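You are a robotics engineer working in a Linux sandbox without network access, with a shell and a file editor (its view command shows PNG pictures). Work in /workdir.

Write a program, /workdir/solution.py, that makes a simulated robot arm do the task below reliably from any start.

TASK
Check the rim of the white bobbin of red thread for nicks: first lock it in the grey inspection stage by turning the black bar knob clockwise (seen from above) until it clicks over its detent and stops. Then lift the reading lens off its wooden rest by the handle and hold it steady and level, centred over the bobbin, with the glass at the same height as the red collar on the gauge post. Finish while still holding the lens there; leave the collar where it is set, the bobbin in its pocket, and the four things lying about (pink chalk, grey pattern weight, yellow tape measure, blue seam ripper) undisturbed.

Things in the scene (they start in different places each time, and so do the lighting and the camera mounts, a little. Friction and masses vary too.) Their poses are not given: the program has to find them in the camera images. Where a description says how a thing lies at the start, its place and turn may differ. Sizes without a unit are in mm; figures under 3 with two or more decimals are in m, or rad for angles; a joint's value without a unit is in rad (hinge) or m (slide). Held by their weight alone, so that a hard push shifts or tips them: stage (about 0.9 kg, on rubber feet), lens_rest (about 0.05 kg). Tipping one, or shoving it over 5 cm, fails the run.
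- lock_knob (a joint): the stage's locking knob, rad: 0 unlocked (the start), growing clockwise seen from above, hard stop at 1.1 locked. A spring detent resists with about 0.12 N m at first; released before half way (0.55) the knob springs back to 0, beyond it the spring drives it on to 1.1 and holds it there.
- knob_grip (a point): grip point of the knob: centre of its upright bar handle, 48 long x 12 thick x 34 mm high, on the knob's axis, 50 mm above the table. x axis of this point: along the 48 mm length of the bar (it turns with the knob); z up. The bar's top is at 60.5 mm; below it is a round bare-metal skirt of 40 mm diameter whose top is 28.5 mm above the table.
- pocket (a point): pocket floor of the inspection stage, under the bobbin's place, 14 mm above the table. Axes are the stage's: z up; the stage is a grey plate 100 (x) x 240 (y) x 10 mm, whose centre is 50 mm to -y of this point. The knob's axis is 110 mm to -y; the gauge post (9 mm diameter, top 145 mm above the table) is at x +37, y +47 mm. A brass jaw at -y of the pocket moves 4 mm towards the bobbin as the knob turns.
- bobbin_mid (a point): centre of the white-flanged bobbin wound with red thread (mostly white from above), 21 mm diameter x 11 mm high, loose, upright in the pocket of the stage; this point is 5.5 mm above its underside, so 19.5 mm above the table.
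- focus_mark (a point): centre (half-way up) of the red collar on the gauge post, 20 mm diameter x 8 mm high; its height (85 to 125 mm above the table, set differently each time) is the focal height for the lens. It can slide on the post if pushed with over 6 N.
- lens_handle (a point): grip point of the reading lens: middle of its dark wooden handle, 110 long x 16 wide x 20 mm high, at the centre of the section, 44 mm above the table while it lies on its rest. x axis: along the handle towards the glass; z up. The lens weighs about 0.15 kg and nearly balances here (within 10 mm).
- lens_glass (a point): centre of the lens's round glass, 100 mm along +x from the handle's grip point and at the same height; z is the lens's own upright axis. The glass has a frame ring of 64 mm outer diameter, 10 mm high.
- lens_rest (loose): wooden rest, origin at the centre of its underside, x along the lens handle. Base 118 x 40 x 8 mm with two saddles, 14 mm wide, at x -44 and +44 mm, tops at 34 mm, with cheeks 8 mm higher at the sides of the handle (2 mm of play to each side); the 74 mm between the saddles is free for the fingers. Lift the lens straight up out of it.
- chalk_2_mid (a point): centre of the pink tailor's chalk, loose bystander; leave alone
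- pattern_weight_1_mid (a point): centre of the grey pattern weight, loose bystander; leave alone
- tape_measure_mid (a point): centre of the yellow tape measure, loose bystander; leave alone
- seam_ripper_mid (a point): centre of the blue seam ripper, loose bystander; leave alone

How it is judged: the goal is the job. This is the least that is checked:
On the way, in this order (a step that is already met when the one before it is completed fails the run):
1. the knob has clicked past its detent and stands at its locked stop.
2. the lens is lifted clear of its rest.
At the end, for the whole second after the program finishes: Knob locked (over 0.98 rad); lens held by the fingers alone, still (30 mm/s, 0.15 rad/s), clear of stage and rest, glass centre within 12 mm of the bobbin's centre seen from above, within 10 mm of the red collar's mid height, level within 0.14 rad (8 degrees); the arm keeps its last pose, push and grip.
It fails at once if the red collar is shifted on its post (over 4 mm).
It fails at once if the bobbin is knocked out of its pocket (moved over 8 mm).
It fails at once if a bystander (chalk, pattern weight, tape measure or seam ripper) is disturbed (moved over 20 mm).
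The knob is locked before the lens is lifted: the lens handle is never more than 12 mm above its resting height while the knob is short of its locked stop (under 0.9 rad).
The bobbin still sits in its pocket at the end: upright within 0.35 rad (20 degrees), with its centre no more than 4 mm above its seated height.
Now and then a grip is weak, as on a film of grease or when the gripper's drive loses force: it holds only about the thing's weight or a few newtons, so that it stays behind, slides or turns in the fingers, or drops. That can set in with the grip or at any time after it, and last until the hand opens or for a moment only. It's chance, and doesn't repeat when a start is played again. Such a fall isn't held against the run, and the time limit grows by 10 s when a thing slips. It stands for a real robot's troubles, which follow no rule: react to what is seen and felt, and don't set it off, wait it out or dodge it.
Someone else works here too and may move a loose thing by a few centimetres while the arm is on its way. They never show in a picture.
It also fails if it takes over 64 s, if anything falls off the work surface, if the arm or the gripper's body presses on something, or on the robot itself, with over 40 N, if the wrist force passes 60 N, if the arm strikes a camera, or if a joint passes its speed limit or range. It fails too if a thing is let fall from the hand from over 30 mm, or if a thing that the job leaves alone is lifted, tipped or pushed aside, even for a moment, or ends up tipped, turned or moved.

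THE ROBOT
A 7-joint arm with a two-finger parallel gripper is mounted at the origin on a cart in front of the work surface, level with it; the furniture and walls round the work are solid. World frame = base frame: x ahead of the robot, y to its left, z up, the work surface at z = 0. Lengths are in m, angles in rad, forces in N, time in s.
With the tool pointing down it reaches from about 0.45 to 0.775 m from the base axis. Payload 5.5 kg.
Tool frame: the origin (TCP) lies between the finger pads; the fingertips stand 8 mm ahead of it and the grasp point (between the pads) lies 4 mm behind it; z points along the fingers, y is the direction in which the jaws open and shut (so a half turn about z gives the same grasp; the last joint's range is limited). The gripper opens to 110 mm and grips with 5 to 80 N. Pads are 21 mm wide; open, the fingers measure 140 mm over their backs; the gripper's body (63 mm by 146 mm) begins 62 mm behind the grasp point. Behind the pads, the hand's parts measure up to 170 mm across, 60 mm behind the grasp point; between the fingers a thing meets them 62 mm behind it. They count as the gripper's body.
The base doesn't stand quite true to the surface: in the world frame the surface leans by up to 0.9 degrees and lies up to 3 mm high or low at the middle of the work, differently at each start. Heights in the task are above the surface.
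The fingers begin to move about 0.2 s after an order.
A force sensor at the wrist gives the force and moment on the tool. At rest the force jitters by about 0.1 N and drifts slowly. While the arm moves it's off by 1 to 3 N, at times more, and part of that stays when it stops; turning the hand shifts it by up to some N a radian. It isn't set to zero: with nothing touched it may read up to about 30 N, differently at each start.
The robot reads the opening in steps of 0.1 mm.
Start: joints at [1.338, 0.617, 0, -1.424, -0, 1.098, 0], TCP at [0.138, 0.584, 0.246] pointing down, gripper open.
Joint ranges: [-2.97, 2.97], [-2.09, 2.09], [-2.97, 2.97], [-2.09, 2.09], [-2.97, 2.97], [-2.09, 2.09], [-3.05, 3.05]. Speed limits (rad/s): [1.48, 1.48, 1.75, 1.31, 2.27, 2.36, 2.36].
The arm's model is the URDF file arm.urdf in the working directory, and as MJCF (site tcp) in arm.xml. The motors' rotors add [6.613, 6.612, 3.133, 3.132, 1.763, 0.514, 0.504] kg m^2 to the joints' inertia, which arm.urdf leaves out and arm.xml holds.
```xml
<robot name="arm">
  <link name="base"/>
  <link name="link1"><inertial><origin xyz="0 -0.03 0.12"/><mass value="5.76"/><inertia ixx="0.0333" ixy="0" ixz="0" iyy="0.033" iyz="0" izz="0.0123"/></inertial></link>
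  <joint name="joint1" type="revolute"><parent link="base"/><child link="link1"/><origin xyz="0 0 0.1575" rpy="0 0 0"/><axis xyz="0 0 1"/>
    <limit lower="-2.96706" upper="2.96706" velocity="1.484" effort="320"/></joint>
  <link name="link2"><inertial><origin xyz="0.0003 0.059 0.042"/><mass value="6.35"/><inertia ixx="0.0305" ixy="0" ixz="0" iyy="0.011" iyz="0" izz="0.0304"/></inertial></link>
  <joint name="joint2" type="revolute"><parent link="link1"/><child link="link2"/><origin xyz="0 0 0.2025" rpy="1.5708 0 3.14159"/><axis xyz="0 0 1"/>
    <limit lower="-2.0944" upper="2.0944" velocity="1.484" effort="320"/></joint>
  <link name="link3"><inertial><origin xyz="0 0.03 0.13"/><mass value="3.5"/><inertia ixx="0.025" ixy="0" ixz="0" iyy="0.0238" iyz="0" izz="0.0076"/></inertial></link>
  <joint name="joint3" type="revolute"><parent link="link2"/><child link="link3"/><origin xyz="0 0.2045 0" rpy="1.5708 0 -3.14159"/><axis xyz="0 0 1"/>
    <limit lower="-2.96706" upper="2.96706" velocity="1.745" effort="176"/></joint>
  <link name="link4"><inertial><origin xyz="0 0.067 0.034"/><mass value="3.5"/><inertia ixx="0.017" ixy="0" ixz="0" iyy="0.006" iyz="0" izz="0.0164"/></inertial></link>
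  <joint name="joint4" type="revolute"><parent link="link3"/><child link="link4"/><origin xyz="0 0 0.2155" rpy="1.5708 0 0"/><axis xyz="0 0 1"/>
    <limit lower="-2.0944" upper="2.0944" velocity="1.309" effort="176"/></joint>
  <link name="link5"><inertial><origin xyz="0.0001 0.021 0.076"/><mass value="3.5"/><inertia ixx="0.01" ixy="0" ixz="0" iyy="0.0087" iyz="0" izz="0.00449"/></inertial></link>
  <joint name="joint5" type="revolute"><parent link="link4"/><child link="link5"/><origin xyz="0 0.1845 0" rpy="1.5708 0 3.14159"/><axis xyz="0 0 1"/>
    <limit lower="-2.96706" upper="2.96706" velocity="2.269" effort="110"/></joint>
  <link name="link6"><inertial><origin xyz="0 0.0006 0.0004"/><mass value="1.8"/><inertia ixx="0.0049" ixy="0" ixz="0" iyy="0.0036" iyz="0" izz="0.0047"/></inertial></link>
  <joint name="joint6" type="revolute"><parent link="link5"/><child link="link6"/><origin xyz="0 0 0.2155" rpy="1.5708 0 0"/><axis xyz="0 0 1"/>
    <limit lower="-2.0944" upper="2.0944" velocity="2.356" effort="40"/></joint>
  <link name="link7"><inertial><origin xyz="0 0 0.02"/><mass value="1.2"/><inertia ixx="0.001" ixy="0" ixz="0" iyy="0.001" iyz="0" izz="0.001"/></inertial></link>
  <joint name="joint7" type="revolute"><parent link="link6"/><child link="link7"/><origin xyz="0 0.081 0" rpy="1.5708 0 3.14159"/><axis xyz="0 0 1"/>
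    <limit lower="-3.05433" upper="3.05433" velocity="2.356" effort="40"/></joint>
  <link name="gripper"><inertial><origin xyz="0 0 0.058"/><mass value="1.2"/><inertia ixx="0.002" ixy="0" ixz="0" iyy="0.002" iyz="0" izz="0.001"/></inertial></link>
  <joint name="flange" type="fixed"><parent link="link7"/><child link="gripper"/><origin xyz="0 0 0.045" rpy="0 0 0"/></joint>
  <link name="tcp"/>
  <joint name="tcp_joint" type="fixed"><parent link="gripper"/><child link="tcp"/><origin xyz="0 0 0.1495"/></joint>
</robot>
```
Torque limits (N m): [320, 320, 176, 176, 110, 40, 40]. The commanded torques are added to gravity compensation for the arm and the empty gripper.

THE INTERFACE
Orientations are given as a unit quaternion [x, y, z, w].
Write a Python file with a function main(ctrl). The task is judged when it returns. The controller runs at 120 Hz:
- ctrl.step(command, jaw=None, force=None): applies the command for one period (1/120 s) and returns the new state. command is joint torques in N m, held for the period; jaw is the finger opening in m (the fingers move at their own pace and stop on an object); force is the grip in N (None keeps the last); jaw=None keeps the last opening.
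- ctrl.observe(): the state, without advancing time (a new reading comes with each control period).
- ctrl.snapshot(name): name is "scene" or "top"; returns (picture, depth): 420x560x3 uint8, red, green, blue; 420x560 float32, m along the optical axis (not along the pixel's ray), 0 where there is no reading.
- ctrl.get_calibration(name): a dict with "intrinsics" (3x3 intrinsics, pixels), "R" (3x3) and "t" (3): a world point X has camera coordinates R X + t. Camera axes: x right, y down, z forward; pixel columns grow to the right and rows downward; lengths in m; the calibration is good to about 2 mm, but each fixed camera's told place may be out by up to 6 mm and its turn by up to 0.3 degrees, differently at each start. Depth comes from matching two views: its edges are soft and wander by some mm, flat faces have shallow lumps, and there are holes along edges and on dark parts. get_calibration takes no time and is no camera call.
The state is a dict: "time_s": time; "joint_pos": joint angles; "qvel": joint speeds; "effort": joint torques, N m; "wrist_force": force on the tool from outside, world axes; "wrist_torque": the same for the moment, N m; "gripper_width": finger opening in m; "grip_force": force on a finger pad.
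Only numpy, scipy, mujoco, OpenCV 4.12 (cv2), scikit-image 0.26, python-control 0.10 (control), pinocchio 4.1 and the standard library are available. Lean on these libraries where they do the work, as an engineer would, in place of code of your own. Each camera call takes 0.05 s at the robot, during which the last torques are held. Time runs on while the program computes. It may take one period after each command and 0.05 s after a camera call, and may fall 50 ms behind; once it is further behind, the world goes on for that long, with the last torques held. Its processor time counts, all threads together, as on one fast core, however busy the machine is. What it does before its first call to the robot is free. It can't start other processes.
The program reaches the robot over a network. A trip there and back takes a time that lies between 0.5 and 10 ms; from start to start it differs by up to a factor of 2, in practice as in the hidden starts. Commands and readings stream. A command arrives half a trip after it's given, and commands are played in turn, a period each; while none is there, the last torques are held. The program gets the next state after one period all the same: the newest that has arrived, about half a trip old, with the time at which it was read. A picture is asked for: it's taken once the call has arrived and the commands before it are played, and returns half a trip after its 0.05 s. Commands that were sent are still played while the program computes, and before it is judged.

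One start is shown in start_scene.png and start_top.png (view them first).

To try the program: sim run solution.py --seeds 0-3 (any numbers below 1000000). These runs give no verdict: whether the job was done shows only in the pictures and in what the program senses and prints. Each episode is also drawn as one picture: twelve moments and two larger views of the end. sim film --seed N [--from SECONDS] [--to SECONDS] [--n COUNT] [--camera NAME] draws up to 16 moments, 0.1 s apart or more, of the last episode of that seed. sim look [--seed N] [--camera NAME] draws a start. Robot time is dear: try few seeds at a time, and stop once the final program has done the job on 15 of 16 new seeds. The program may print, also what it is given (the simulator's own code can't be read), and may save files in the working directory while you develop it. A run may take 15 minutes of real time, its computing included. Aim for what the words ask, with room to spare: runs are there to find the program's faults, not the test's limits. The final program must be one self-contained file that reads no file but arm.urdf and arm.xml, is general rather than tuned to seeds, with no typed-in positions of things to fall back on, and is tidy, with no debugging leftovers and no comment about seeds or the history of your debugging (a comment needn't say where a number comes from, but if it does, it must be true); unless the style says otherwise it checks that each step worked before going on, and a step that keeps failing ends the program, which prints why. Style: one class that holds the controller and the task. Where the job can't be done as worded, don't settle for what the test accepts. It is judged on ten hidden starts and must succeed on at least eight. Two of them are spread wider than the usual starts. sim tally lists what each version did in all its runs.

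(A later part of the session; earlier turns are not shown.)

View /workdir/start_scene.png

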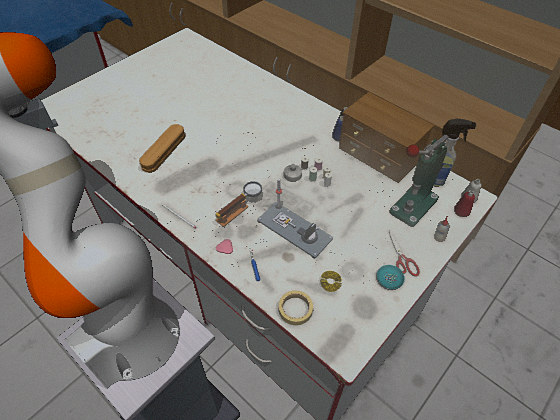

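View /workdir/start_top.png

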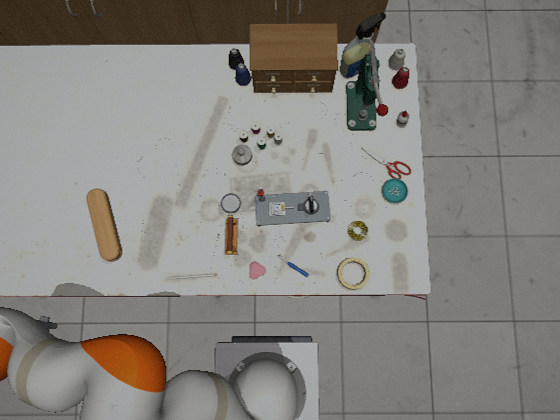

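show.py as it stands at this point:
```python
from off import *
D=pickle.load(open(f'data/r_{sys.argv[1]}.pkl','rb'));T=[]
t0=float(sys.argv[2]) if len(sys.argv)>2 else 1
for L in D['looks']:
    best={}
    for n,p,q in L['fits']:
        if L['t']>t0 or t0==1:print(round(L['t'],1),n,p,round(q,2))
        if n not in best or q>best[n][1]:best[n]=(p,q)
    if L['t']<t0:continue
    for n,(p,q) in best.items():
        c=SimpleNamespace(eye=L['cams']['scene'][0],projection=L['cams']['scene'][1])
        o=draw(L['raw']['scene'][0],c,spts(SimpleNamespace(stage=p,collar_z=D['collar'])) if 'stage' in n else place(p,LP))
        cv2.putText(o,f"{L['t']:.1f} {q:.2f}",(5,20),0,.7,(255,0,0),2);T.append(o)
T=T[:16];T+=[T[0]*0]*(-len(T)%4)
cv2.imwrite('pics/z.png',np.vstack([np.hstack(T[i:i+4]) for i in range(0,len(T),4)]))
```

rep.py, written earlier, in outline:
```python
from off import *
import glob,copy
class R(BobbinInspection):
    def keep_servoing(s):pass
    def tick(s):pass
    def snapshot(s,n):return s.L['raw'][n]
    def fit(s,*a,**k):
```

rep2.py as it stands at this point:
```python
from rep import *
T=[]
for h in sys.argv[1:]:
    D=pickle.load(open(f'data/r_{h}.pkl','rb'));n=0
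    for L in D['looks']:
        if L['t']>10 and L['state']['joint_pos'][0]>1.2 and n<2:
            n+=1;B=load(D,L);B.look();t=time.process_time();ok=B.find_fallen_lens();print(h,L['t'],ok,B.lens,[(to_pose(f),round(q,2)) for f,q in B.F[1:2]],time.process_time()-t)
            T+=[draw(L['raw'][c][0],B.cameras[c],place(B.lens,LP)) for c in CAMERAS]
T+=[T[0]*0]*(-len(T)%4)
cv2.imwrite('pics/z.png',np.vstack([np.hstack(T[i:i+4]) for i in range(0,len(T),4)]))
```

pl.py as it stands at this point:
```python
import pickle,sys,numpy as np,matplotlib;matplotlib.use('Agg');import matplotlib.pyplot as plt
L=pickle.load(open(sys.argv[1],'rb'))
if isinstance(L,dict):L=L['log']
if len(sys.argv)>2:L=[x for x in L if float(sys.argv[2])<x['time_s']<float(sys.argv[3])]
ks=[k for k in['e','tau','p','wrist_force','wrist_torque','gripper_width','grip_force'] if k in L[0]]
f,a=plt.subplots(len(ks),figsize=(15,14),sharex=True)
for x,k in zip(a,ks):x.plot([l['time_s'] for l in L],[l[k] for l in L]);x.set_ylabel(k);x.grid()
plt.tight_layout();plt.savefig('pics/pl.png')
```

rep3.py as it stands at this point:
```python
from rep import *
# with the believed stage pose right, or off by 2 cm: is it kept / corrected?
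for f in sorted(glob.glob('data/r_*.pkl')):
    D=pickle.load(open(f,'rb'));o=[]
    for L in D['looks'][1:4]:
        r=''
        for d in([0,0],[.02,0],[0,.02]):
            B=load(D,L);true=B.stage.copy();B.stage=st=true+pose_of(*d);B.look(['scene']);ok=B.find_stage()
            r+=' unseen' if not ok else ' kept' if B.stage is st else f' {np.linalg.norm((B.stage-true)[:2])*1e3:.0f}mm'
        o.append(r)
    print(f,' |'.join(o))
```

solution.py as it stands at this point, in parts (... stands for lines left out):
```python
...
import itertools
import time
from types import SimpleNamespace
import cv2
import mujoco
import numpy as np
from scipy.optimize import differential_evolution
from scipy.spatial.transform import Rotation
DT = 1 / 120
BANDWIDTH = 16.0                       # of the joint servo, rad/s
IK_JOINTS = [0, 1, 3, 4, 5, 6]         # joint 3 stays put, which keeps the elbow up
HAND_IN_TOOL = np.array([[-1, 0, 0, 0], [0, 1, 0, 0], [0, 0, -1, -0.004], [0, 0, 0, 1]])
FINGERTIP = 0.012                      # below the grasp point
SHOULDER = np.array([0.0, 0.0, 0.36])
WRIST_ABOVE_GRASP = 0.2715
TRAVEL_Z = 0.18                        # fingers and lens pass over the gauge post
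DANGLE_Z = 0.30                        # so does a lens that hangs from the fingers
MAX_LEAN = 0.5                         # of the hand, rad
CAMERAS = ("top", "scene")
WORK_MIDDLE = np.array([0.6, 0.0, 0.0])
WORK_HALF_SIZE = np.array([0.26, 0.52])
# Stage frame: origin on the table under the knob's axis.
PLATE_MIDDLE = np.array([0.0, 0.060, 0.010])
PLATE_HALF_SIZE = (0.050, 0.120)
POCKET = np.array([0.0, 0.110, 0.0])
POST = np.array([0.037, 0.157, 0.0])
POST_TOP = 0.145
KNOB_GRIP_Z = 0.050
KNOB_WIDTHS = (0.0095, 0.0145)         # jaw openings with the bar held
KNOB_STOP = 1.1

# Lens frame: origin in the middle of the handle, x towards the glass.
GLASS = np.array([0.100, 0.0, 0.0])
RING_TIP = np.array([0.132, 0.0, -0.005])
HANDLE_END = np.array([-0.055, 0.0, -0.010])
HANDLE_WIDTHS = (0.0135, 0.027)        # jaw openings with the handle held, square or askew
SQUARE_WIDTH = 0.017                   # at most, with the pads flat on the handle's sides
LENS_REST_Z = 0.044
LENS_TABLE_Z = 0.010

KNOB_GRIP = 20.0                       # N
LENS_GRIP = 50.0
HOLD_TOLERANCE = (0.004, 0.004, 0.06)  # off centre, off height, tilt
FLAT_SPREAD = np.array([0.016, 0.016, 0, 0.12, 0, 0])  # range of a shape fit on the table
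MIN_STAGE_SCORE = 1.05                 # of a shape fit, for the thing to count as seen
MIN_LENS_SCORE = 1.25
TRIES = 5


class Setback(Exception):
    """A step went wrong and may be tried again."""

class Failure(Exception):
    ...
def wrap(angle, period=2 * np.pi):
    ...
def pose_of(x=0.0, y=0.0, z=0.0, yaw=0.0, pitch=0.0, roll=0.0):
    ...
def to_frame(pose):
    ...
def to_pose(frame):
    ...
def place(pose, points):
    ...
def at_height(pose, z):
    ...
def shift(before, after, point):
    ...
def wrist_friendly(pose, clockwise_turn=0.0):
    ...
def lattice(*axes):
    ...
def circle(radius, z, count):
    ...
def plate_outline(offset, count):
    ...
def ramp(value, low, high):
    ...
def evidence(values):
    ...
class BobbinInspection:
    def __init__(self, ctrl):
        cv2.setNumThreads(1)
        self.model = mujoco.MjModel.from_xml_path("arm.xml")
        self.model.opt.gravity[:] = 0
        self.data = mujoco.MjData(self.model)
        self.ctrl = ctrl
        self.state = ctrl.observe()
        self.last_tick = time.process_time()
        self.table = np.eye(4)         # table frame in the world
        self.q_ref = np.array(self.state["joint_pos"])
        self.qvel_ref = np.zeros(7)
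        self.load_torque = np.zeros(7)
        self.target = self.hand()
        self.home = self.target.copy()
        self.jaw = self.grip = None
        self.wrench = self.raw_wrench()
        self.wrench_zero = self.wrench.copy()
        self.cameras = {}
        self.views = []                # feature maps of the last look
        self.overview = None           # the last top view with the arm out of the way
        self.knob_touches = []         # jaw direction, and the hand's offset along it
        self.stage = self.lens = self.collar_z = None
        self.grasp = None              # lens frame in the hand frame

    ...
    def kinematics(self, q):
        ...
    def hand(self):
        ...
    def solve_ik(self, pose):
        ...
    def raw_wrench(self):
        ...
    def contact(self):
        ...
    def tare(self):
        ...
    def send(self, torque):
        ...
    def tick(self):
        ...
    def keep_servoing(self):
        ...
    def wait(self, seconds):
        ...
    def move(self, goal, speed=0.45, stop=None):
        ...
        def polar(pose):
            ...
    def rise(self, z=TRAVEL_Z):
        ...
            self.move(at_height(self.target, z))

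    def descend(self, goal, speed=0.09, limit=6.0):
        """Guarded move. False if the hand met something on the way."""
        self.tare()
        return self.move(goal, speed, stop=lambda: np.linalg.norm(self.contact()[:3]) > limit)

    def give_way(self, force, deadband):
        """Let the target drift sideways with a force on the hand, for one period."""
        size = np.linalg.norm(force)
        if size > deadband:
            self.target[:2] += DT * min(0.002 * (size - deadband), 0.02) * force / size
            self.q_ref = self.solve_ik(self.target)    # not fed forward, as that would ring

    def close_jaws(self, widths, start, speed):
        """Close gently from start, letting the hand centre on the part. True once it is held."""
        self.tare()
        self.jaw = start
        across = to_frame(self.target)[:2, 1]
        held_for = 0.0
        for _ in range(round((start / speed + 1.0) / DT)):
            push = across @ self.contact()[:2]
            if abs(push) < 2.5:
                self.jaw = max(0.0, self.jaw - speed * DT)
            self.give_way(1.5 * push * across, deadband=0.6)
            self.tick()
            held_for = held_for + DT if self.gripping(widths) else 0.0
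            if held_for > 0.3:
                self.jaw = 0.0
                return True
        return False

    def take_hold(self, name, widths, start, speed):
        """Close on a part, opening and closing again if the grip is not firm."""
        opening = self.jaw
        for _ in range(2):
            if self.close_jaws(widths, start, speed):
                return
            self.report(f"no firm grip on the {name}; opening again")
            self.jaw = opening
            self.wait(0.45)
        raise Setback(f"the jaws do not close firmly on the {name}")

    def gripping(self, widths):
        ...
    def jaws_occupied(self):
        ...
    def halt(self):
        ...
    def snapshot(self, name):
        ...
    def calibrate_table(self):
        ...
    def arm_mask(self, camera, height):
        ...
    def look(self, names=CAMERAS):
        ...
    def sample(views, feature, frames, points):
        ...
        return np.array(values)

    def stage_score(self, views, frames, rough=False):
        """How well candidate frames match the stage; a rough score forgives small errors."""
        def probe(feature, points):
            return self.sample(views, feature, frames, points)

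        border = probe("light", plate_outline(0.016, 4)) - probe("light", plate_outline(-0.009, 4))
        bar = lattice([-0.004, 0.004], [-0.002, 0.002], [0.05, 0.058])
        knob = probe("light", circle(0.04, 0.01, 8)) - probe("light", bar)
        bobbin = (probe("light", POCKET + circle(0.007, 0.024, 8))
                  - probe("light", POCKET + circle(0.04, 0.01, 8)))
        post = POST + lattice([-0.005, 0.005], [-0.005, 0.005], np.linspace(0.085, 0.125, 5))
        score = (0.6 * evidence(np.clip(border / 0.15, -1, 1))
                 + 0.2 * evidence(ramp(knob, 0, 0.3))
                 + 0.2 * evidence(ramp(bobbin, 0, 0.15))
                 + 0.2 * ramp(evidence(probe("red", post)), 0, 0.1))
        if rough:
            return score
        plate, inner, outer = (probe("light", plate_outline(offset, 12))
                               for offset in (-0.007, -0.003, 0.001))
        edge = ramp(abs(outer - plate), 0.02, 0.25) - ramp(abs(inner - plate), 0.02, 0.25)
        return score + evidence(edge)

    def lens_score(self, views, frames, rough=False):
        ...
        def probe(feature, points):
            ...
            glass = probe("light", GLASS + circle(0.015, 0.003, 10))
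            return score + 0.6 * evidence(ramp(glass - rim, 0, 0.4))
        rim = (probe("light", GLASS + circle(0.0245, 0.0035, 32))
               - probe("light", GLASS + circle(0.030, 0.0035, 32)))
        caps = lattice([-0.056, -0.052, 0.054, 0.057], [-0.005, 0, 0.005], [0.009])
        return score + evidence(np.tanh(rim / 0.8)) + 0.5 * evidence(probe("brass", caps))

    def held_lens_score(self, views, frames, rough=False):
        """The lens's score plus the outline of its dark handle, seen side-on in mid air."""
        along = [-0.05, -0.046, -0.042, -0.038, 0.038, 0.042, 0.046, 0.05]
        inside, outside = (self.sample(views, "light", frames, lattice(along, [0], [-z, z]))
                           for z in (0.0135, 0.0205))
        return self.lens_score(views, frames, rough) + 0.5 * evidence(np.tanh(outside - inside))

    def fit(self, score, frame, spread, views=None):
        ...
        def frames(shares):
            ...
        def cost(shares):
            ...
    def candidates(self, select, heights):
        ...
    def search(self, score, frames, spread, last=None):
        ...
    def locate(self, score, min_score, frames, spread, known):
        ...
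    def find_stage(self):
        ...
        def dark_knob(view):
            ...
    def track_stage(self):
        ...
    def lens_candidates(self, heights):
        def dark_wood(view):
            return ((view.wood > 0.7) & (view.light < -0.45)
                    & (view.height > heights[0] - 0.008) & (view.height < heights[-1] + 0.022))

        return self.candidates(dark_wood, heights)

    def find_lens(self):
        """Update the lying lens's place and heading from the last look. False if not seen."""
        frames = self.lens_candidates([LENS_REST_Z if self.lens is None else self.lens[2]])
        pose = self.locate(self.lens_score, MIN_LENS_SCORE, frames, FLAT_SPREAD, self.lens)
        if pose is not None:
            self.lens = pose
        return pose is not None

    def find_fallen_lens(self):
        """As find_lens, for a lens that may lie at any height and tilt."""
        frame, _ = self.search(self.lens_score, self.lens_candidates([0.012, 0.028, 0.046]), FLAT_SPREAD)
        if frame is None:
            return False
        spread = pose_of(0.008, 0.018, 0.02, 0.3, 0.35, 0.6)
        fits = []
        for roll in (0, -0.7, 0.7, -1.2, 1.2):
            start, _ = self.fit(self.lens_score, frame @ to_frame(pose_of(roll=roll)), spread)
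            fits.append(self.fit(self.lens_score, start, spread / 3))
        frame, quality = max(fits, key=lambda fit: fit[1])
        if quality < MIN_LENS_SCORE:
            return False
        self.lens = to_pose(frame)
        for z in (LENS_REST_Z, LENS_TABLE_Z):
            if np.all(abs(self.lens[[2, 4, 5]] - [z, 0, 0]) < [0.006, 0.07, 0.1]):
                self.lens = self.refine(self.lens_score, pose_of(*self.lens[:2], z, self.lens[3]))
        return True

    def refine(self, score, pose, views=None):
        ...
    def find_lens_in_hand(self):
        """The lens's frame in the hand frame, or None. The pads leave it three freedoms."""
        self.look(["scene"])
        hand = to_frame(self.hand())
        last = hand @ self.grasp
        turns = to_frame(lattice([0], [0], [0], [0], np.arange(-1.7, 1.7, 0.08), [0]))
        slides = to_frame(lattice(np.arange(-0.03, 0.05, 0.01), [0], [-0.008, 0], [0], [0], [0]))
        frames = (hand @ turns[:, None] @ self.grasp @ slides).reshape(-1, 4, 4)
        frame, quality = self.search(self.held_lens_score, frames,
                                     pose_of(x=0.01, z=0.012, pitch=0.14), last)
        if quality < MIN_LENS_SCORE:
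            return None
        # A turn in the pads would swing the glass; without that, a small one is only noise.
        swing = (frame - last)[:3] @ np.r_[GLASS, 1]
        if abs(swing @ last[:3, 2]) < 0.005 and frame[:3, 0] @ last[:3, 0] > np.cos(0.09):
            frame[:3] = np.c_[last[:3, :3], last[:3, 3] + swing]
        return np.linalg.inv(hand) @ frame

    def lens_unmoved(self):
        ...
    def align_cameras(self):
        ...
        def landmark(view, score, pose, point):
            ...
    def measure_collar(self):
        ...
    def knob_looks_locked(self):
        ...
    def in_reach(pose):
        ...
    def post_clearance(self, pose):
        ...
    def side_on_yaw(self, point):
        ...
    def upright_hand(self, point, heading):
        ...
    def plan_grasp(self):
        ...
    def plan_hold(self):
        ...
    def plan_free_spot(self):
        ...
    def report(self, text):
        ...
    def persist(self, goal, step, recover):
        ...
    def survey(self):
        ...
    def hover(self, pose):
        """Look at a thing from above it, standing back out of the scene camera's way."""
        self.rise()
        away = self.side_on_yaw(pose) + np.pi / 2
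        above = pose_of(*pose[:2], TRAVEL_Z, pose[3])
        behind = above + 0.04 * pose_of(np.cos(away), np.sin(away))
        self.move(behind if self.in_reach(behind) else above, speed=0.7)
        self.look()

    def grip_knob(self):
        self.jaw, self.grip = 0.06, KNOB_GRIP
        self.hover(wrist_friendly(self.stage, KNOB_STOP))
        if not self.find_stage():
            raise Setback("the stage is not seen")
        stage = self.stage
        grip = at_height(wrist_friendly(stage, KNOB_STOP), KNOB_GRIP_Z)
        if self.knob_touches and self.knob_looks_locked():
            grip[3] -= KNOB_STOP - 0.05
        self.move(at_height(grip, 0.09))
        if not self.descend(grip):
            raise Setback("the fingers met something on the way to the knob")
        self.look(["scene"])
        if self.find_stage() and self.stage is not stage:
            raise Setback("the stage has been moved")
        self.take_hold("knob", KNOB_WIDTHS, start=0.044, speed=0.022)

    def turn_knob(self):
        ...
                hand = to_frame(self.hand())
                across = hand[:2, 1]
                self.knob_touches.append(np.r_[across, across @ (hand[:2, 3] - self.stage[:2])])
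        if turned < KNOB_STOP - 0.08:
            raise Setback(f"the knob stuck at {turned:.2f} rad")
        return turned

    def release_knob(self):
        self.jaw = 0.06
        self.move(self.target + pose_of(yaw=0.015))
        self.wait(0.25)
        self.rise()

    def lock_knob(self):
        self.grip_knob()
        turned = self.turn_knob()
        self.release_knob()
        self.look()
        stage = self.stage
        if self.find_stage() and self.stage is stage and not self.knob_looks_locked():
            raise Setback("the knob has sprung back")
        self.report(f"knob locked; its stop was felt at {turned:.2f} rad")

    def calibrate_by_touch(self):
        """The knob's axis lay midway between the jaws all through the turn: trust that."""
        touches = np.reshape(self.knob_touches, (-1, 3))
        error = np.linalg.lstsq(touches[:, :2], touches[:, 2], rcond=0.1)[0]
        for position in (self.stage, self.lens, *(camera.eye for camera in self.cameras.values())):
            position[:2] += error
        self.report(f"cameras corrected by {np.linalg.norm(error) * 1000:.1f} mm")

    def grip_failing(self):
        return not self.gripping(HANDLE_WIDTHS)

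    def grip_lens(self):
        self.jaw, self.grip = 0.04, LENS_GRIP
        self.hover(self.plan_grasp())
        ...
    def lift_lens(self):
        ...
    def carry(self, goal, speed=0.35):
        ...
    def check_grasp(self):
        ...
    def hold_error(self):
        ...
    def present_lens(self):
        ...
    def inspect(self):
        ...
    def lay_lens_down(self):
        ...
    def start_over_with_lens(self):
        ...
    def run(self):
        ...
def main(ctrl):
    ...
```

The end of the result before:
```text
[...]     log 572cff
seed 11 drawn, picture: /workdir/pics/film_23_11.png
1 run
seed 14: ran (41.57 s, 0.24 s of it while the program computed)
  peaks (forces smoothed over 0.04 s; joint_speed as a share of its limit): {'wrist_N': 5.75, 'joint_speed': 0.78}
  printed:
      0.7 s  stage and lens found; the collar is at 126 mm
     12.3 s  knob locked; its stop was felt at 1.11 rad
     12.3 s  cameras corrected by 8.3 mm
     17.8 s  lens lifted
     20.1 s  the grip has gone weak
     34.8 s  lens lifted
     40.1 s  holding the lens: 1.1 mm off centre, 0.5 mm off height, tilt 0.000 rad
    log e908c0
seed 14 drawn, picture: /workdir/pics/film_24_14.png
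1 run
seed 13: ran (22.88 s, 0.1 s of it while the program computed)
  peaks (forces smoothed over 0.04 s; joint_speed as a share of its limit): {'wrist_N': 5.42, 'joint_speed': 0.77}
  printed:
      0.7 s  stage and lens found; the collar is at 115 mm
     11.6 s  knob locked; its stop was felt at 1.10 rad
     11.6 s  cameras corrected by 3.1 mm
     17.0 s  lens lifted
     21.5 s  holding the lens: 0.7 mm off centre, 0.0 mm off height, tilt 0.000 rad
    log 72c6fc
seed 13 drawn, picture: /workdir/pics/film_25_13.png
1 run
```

```bash
cd /workdir; export OMP_NUM_THREADS=1; python3 show.py 51c34a 20 | grep lens | head -14; python3 rep2.py 51c34a | cut -c1-100; sim film --seed 14 --from 19 --to 36 --n 16; sim tally
```

View /workdir/pics/z.png

```text
22.7 lens_score [ 0.5706 -0.2279  0.012   0.4788  0.      0.    ] 0.89
22.7 lens_score [ 0.5707 -0.2278  0.012   0.4802  0.      0.    ] 0.89
22.7 lens_score [ 0.5729 -0.2308  0.0091  0.4853  0.0843 -0.4303] 0.95
22.7 lens_score [ 0.5731 -0.2308  0.009   0.4877  0.0865 -0.4338] 0.95
22.7 lens_score [ 0.5768 -0.2465  0.0083  0.3368 -0.1133 -0.8488] 0.98
22.7 lens_score [ 0.5768 -0.2465  0.008   0.3364 -0.1139 -0.861 ] 0.98
22.7 lens_score [ 0.5736 -0.2285  0.007   0.5173  0.0163  0.1013] 0.93
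22.7 lens_score [ 0.574  -0.23    0.0056  0.5243  0.0045 -0.0801] 0.94
22.7 lens_score [ 0.5646 -0.2274  0.0325  0.1321  0.0579 -0.9286] 1.07
22.7 lens_score [ 0.5626 -0.2293  0.0375  0.1387  0.0727 -0.9866] 1.09
22.7 lens_score [ 0.5708 -0.2236  0.0112  0.5624  0.1168  1.0235] 0.88
22.7 lens_score [ 0.5709 -0.2237  0.0113  0.5638  0.1165  1.02  ] 0.88
23.7 lens_score [ 0.5682 -0.23    0.012   0.5012  0.      0.    ] 0.89
23.7 lens_score [ 0.5682 -0.23    0.012   0.5012  0.      0.    ] 0.89
51c34a 22.6667 False [ 0.5604 -0.2324  0.044   0.2638  0.      0.    ] [(array([ 0.5707, -0.2278,  0
51c34a 23.675 False [ 0.5604 -0.2324  0.044   0.2638  0.      0.    ] [(array([ 0.5682, -0.23  ,  0.
picture: /workdir/pics/part_0_14.png
version 1, cap.py: 8 runs, on seeds 0-7; peak wrist force 0 N, highest fall 0 mm, largest shift of a thing to be left alone 0 mm
version 2, dyn.py: 1 runs, on seeds 0; peak wrist force 2 N, highest fall 0 mm, largest shift of a thing to be left alone 0 mm
version 3, dev.py: 2 runs, on seeds 2-3; peak wrist force 6 N, highest fall 0 mm, largest shift of a thing to be left alone 2 mm
version 4, dev.py: 6 runs, on seeds 4-9; peak wrist force 6 N, highest fall 0 mm, largest shift of a thing to be left alone 4 mm
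version 5, inj_10.py: 1 runs, on seeds 10; peak wrist force 5 N, highest fall 42 mm, largest shift of a thing to be left alone 0 mm
version 6, inj_11.py: 1 runs, on seeds 11; peak wrist force 22 N, highest fall 110 mm, largest shift of a thing to be left alone 5 mm
version 7, inj_12.py: 1 runs, on seeds 12; peak wrist force 17 N, highest fall 99 mm, largest shift of a thing to be left alone 2 mm
version 8, inj_13.py: 1 runs, on seeds 13; peak wrist force 7 N, highest fall 0 mm, largest shift of a thing to be left alone 0 mm
version 9, inj_10.py: 1 runs, on seeds 10; peak wrist force 5 N, highest fall 26 mm, largest shift of a thing to be left alone 0 mm
version 10, inj_11.py: 1 runs, on seeds 11; peak wrist force 6 N, highest fall 125 mm, largest shift of a thing to be left alone 6 mm
version 11, inj_14.py: 1 runs, on seeds 14; peak wrist force 6 N, highest fall 1 mm, largest shift of a thing to be left alone 0 mm
version 12, inj_13.py: 1 runs, on seeds 13; peak wrist force 5 N, highest fall 1 mm, largest shift of a thing to be left alone 0 mm
The program as it stands hasn't run.
```

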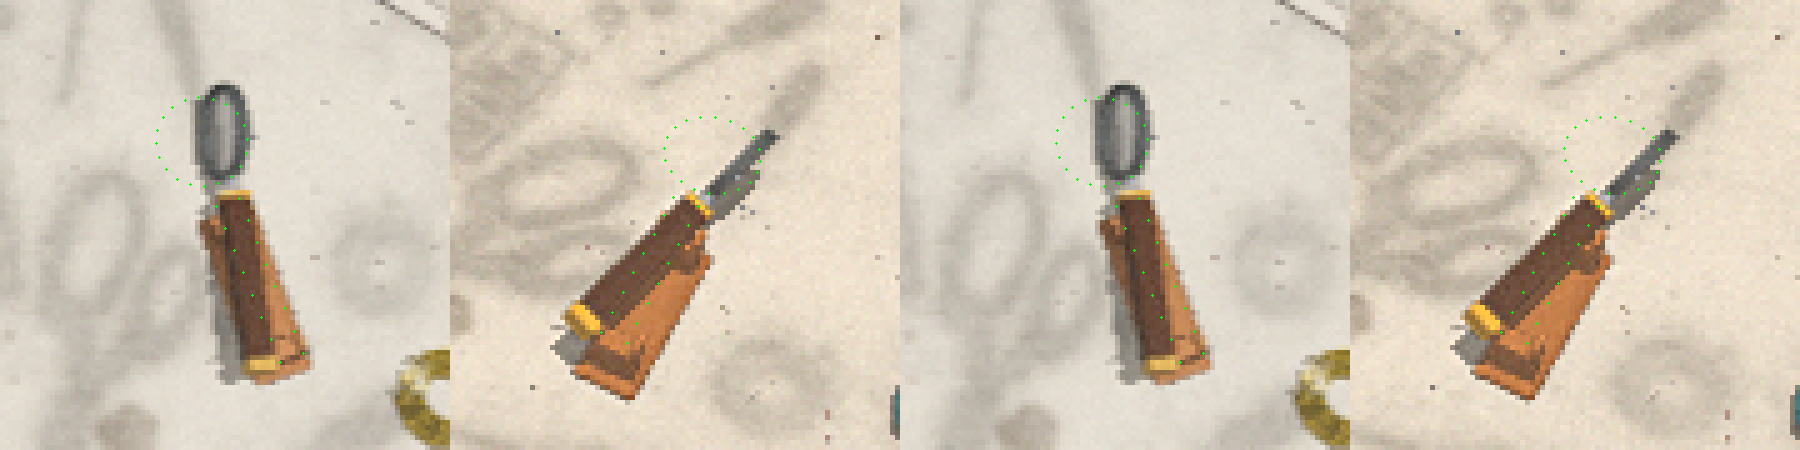

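```bash
cd /workdir; cat > kn.py <<'E'
import pickle,sys,numpy as np,matplotlib;matplotlib.use('Agg');import matplotlib.pyplot as plt
H=sys.argv[1:];f,a=plt.subplots(4,len(H),figsize=(18,11),squeeze=False)
for i,h in enumerate(H):
    L=pickle.load(open(f'data/r_{h}.pkl','rb'))['log'];L=[l for l in L if abs(l['p'][2]-.05)<1e-4 and l['time_s']<15.5]
    t=[l['time_s'] for l in L];g=lambda k:np.array([l[k] for l in L])
    a[0,i].plot(t,g('wrist_force')-g('wrist_force')[20:50].mean(0));a[1,i].plot(t,1e3*(g('p')-g('p')[0])[:,:2]);a[2,i].plot(t,g('gripper_width')*1e3,t,g('grip_force'));a[3,i].plot(t,g('wrist_torque')[:,2],t,.2*(g('p')[0,3]-g('p')[:,3]));a[0,i].set_title(h)
for x in a.flat:x.grid()
plt.tight_layout();plt.savefig('pics/pl.png')
E
python3 kn.py 572cff e908c0 206ffe
```

View /workdir/pics/pl.png

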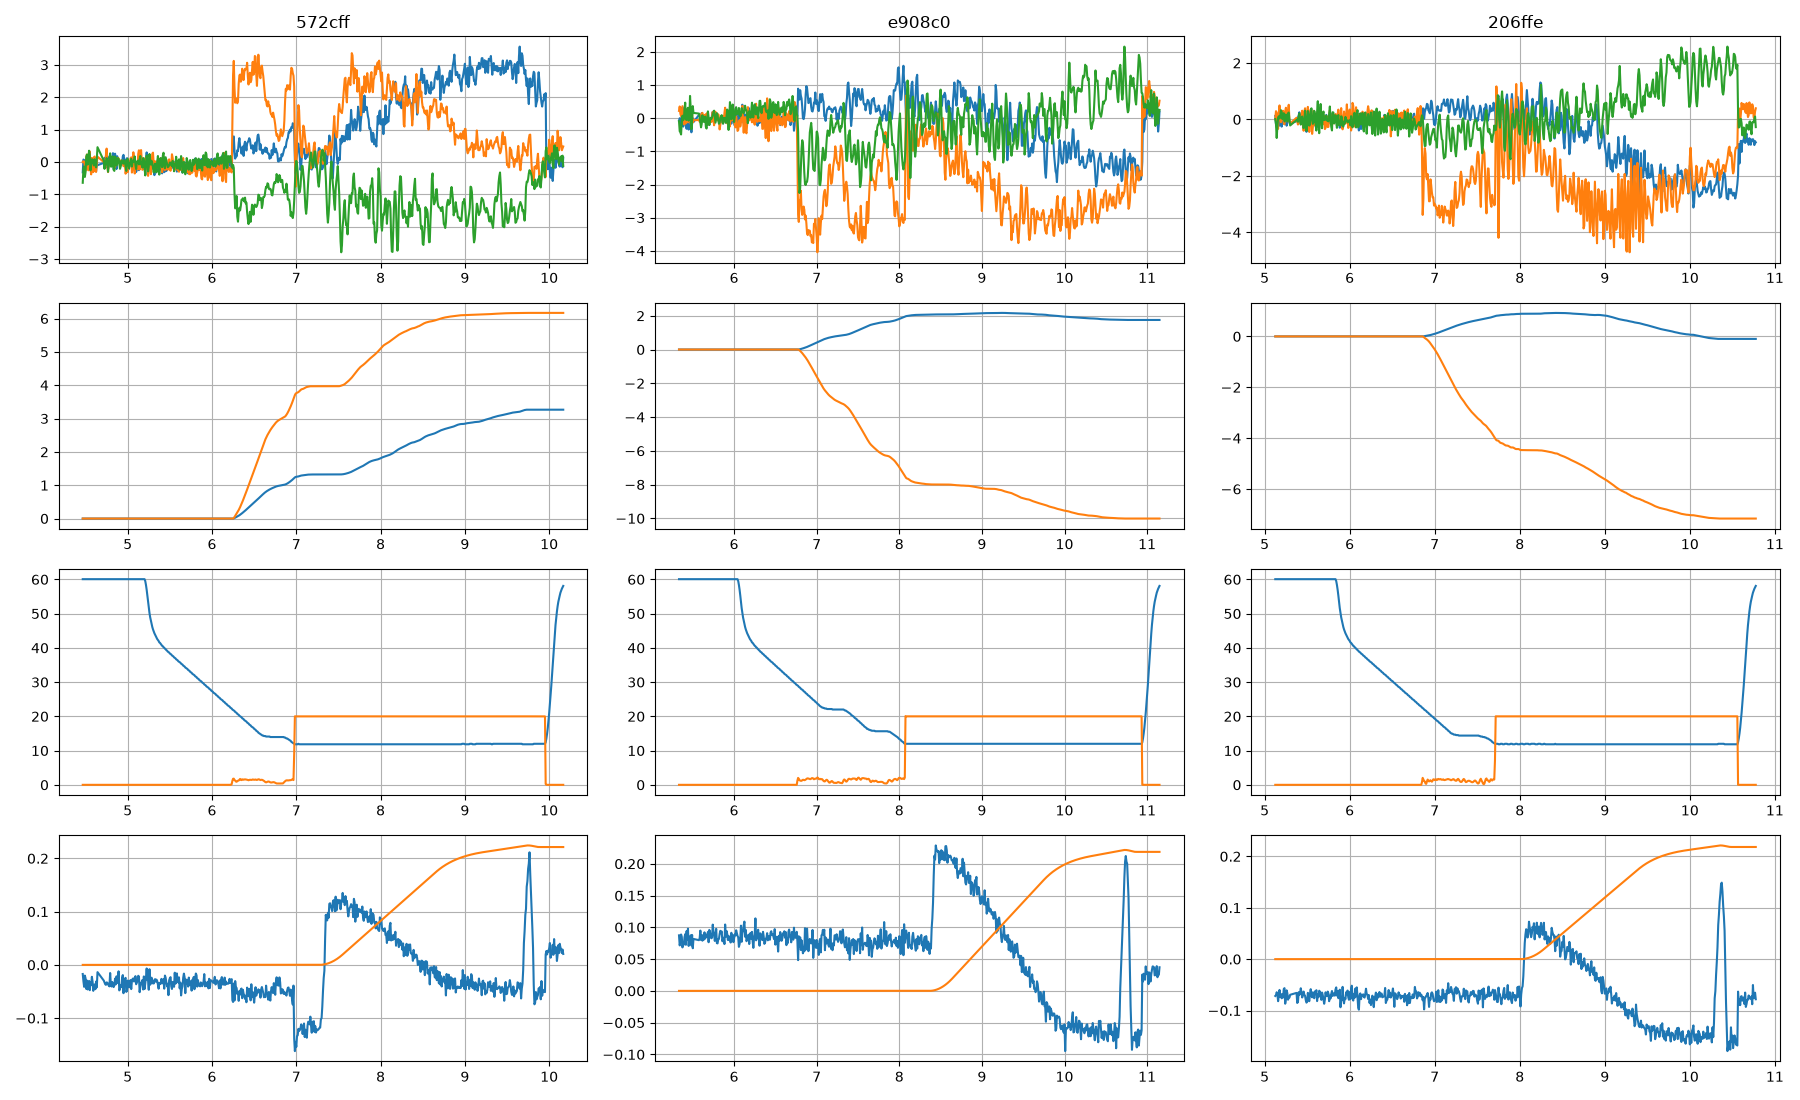

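```bash
cd /workdir; python3 - <<'E'
s=open('solution.py').read()
def rep(a,b):
    global s
    assert a in s,a
    s=s.replace(a,b)
def between(a,b,new):
    global s
    i=s.index(a);j=s.index(b,i);s=s[:i]+new+s[j:]
between('        border = probe("light"','        bar = lattice([-0.004','''        table = np.fmax(probe("light", plate_outline(0.007, 4)), probe("light", plate_outline(0.016, 4)))
        border = table - probe("light", plate_outline(-0.009, 4))
''')
rep("    def held_lens_score",'''    def lying_lens_score(self, views, frames, rough=False):
        """The lens's score plus its dark handle between two brass caps, which shows at any roll."""
        axis = lattice(np.linspace(-0.044, 0.044, 10), [0], [0])
        handle = (self.sample(views, "wood", frames, axis)
                  * ramp(self.sample(views, "light", frames, axis), -0.3, -0.8))
        near = np.vstack([np.eye(3), -np.eye(3)]) * (0.006 if rough else 0.003)
        caps = [evidence(self.sample(views, "brass", frames, near + [x, 0, 0.003])
                         .max(axis=2, keepdims=True)) for x in (-0.055, 0.057)]
        return (self.lens_score(views, frames, rough)
                + 0.5 * evidence(handle) + 0.5 * np.minimum(*caps))

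    def held_lens_score''')
i=s.index("    def find_lens(");s=s[:i]+s[i:].replace("self.lens_score","self.lying_lens_score")
rep("self.locate(self.lying_lens_score, MIN_LENS_SCORE,","self.locate(self.lying_lens_score, MIN_LYING_SCORE,")
rep("if quality < MIN_LENS_SCORE:\n            return False","if quality < MIN_LYING_SCORE:\n            return False")
rep("MIN_LENS_SCORE = 1.25","MIN_LYING_SCORE = 1.7\nMIN_HELD_SCORE = 1.25");rep("MIN_LENS_SCORE","MIN_HELD_SCORE")
rep("        frame, _ = self.search(self.lying_lens_score, self.lens_candidates([0.012, 0.028, 0.046]), FLAT_SPREAD)","        frames = self.lens_candidates([0.012, 0.027, 0.042, 0.055])\n        frame, _ = self.search(self.lying_lens_score, frames, FLAT_SPREAD)")
between("    def give_way","    def close_jaws","")
between("        for _ in range(round((start / speed + 1.0)","    def take_hold",'''        deadline = self.state["time_s"] + (start - widths[0]) / speed + 0.9
        while self.state["time_s"] < deadline:
            push = across @ self.contact()[:2]
            if abs(push) < 1.5:
                self.jaw = max(0.0, self.jaw - speed * DT)
            else:
                deadline += 0.8 * DT
            drift = 0.0045 * (push - np.clip(push, -0.4, 0.4))
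            self.target[:2] += DT * np.clip(drift, -0.02, 0.02) * across
            self.q_ref = self.solve_ik(self.target)    # not fed forward, as that would ring
            self.tick()
            held_for = held_for + DT if self.gripping(widths) else 0.0
            if held_for > 0.3:
                self.jaw = 0.0
                return True
        return False

''')
between("    def grip_knob","    def release_knob",'''    def look_from_aside(self):
        """Look with the arm out of both cameras' way."""
        self.rise()
        self.move(self.home, speed=0.7)
        self.look()
        self.overview = self.views[CAMERAS.index("top")]

    def expect_stage_unmoved(self):
        stage = self.stage
        self.find_stage()
        if self.stage is not stage:
            raise Setback("the stage has been moved")

    def grip_knob(self):
        """Centre the hand on the bar's ends and then on its sides, so that turning drags nothing."""
        self.jaw, self.grip = 0.088, KNOB_GRIP
        self.hover(wrist_friendly(self.stage, np.pi / 2) - pose_of(yaw=np.pi / 2))
        self.expect_stage_unmoved()
        sides = at_height(self.stage, KNOB_GRIP_Z)
        if self.knob_tried and self.knob_looks_locked():
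            sides[3] -= KNOB_STOP - 0.04
        sides = wrist_friendly(sides, np.pi / 2)
        ends = sides + pose_of(z=0.005, yaw=-np.pi / 2)
        self.move(at_height(ends, 0.09))
        if not self.descend(ends):
            raise Setback("the fingers met something on the way to the knob")
        self.look(["scene"])
        self.expect_stage_unmoved()
        self.take_hold("knob's ends", KNOB_END_WIDTHS, start=0.074, speed=0.016)
        self.jaw = 0.08
        self.wait(0.3)
        self.move(np.r_[self.target[:2], sides[2:]])
        self.jaw = 0.046
        self.take_hold("knob", KNOB_WIDTHS, start=0.038, speed=0.016)

    def calibrate_by_touch(self):
        """The hand is on the knob's axis: shift all that was seen to agree with that."""
        error = self.hand()[:2] - self.stage[:2]
        if np.linalg.norm(error) > 0.018:
            raise Setback("the knob is not where it was seen")
        for position in (self.stage, self.lens, *(camera.eye for camera in self.cameras.values())):
            position[:2] += error
        self.report(f"knob gripped; cameras corrected by {np.linalg.norm(error) * 1000:.1f} mm")

    def turn_knob(self):
        """Turn clockwise until the stop is felt. Returns the knob's angle there."""
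        self.knob_tried = True
        turned = wrap(self.stage[3] - self.target[3], np.pi)
        rate, trend = 0.0, self.contact()[5]
        # The moment's zero wanders as the hand turns; the stop is a sharp rise above the trend.
        while self.contact()[5] - trend < (0.13 if turned > 0.95 else 0.4):
            trend += (self.contact()[5] - trend) * DT / 0.4
            if turned > KNOB_STOP + 0.12:
                raise Setback("the knob's stop was not felt")
            rate = min(rate + 2.5 * DT, np.clip(3 * (KNOB_STOP - turned), 0.12, 0.8))
            turned += rate * DT
            self.target[3] -= rate * DT
            self.tick()
        if turned < KNOB_STOP - 0.08:
            raise Setback(f"the knob stuck at {turned:.2f} rad")
        return turned

''')
between("    def release_knob","    def grip_failing",'''    def release_knob(self):
        self.jaw = 0.08
        self.move(self.target + pose_of(yaw=0.015))
        self.wait(0.25)
        self.rise()

    def lock_knob(self):
        self.grip_knob()
        self.calibrate_by_touch()
        turned = self.turn_knob()
        self.release_knob()
        self.look()
        if not self.knob_looks_locked():
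            raise Setback("the knob has sprung back")
        self.report(f"knob locked; its stop was felt at {turned:.2f} rad")

    def start_over_with_knob(self):
        self.release_knob()
        self.look_from_aside()
        if not self.find_stage():
            raise Failure("the stage is nowhere to be seen")
        self.stage = self.refine(self.stage_score, self.stage)

''')
rep('''        self.rise()
        self.move(self.home, speed=0.7)
        for _ in range(TRIES):
            self.look()
            self.overview = self.views[CAMERAS.index("top")]
''','''        for _ in range(3):
            self.look_from_aside()
''')
between("        self.knob_touches = []","        self.stage = self.lens","        self.knob_tried = False\n")
rep("KNOB_WIDTHS = (0.0095, 0.0145)         # jaw openings with the bar held","KNOB_WIDTHS = (0.0095, 0.0145)         # jaw openings with the bar held by its sides\nKNOB_END_WIDTHS = (0.044, 0.052)       # and by its ends")
open('solution.py','w').write(s)
E
cat > rep4.py <<'E'
from rep import *
for f in sorted(glob.glob('data/r_*.pkl')):
    D=pickle.load(open(f,'rb'));o=[]
    for L in D['looks']:
        old=[x for x in L['fits'] if x[0]=='lens_score']
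        if L['grasp'] is not None or not old or L['t']>15.5:continue
        B=load(D,L);B.look();B.lens=None;B.find_lens();o.append(f"{B.F[-1][1]:.2f} {np.round((to_pose(B.F[-1][0])-old[-1][1])[[0,1,3]]*1e3,1)}")
    B=load(D,D['looks'][0]);B.look();B.find_stage();B.find_lens()
    for v in B.views:
        for pts in (place(B.lens,LP),):
            p=(pts-v.camera.eye)@v.camera.projection.T;m=np.zeros((420,560),np.uint8);cv2.fillConvexPoly(m,cv2.convexHull(np.int32(p[:,:2]/p[:,2:])),1);m=cv2.dilate(m,np.ones((9,9)))>0
            for k in('height','light','wood','brass','red'):getattr(v,k)[m]=np.nan
    B.F=[];B.find_fallen_lens()
    print(f[7:13],*o,'false:',round(max(x[1] for x in B.F),2))
E
export OMP_NUM_THREADS=1; python3 rep3.py & python3 rep4.py > o4 & python3 rep2.py 51c34a 572cff d73a4d e908c0| cut -c1-80; wait; cat o4
```

View /workdir/pics/z.png

```text
51c34a 22.6667 True [ 0.561  -0.2222  0.0552  0.0317 -0.0323  1.6864] [(array([ 
51c34a 23.675 True [ 0.5615 -0.2214  0.0535  0.04   -0.0189  1.7564] [(array([ 0
572cff 21.9167 True [ 0.5272  0.2943  0.0181 -0.9234 -0.0492  0.1929] [(array([ 
d73a4d 21.2083 True [ 0.4971  0.3035  0.044  -0.3434  0.      0.    ] [(array([ 
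d73a4d 36.45 True [ 0.4971 -0.0813  0.0106 -0.9426 -0.086   0.0116] [(array([ 0.
e908c0 26.8583 True [ 0.6342  0.3173  0.0161 -0.7358  0.007  -0.0547] [(array([ 
data/r_019646.pkl  kept 1mm 1mm | kept 3mm 3mm | kept 0mm 0mm
data/r_12a4d8.pkl  kept 4mm 4mm | kept unseen unseen | kept 17mm 6mm
data/r_148207.pkl  kept 7mm 7mm | kept 1mm 1mm | kept 3mm 3mm
data/r_206ffe.pkl  kept 1mm 1mm | kept 0mm 0mm | kept 5mm 5mm
data/r_4a45e1.pkl  kept 1mm 1mm | kept 21mm 21mm | kept 1mm 1mm
data/r_51c34a.pkl  kept 1mm 1mm | kept 10mm kept | kept 0mm 0mm
data/r_572cff.pkl  kept 1mm 1mm | kept 2mm unseen | kept 6mm 6mm
data/r_72c6fc.pkl  kept 1mm 1mm | kept 7mm 7mm | kept 3mm 3mm
data/r_8d3a33.pkl  kept 5mm 5mm | kept 1mm 1mm | kept 1mm 1mm
data/r_8e4d86.pkl  kept 2mm 2mm | kept 0mm 0mm | kept 2mm 2mm
data/r_91b126.pkl  kept 1mm 1mm | kept 2mm 2mm | kept 2mm 2mm
data/r_d73a4d.pkl  kept 2mm 2mm | kept 0mm 0mm | kept 1mm 1mm
data/r_e908c0.pkl  kept 7mm 7mm | kept 7mm 7mm | kept 6mm 6mm
019646 2.86 [-1.7 -2.8  2. ] 3.04 [ -0.1  -0.  -10.1] 2.17 [ 0. -0. -0.] false: 1.54
12a4d8 2.66 [ 1.4 -2.8 17. ] 2.38 [ 0.7 -0.6 -1.6] false: 1.4
148207 2.76 [-0.5  3.   7.7] 2.90 [-1.3 -3.2 30.1] false: 1.56
206ffe 2.76 [-1.6 -3.8 -6. ] 2.81 [ 1.1  1.5 -1.4] false: 1.54
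4a45e1 2.60 [ -1.7  -0.5 -10.1] 2.13 [  0.4   4.3 -37.6] false: 1.4
51c34a 2.54 [-3.3 -5.5  2.7] 2.41 [ 0.2 -0.   0.4] false: 1.09
572cff 2.83 [3.6 2.4 4.1] 3.13 [ 0.1 -0.6  3.3] false: 1.59
72c6fc 2.64 [-2.5  1.1 -9.6] 2.83 [  1.2   1.8 -24.5] false: 1.5
8d3a33 2.46 [-4.3 -3.   0.3] 2.58 [ 0.2  0.3 -5.8] false: 1.51
8e4d86 2.91 [ 0.6  1.5 -8.3] false: 1.46
91b126 2.67 [-1.   0.6  1.4] 2.28 [ 0.5 -0.9 -0.2] false: 1.46
d73a4d 2.58 [ -1.9   1.5 -10.4] 2.35 [  0.3   1.7 -15.5] false: 1.59
e908c0 2.45 [ 1.3 -8.5  0.8] 1.73 [ 0.7  0.3 -5. ] false: 1.34
```

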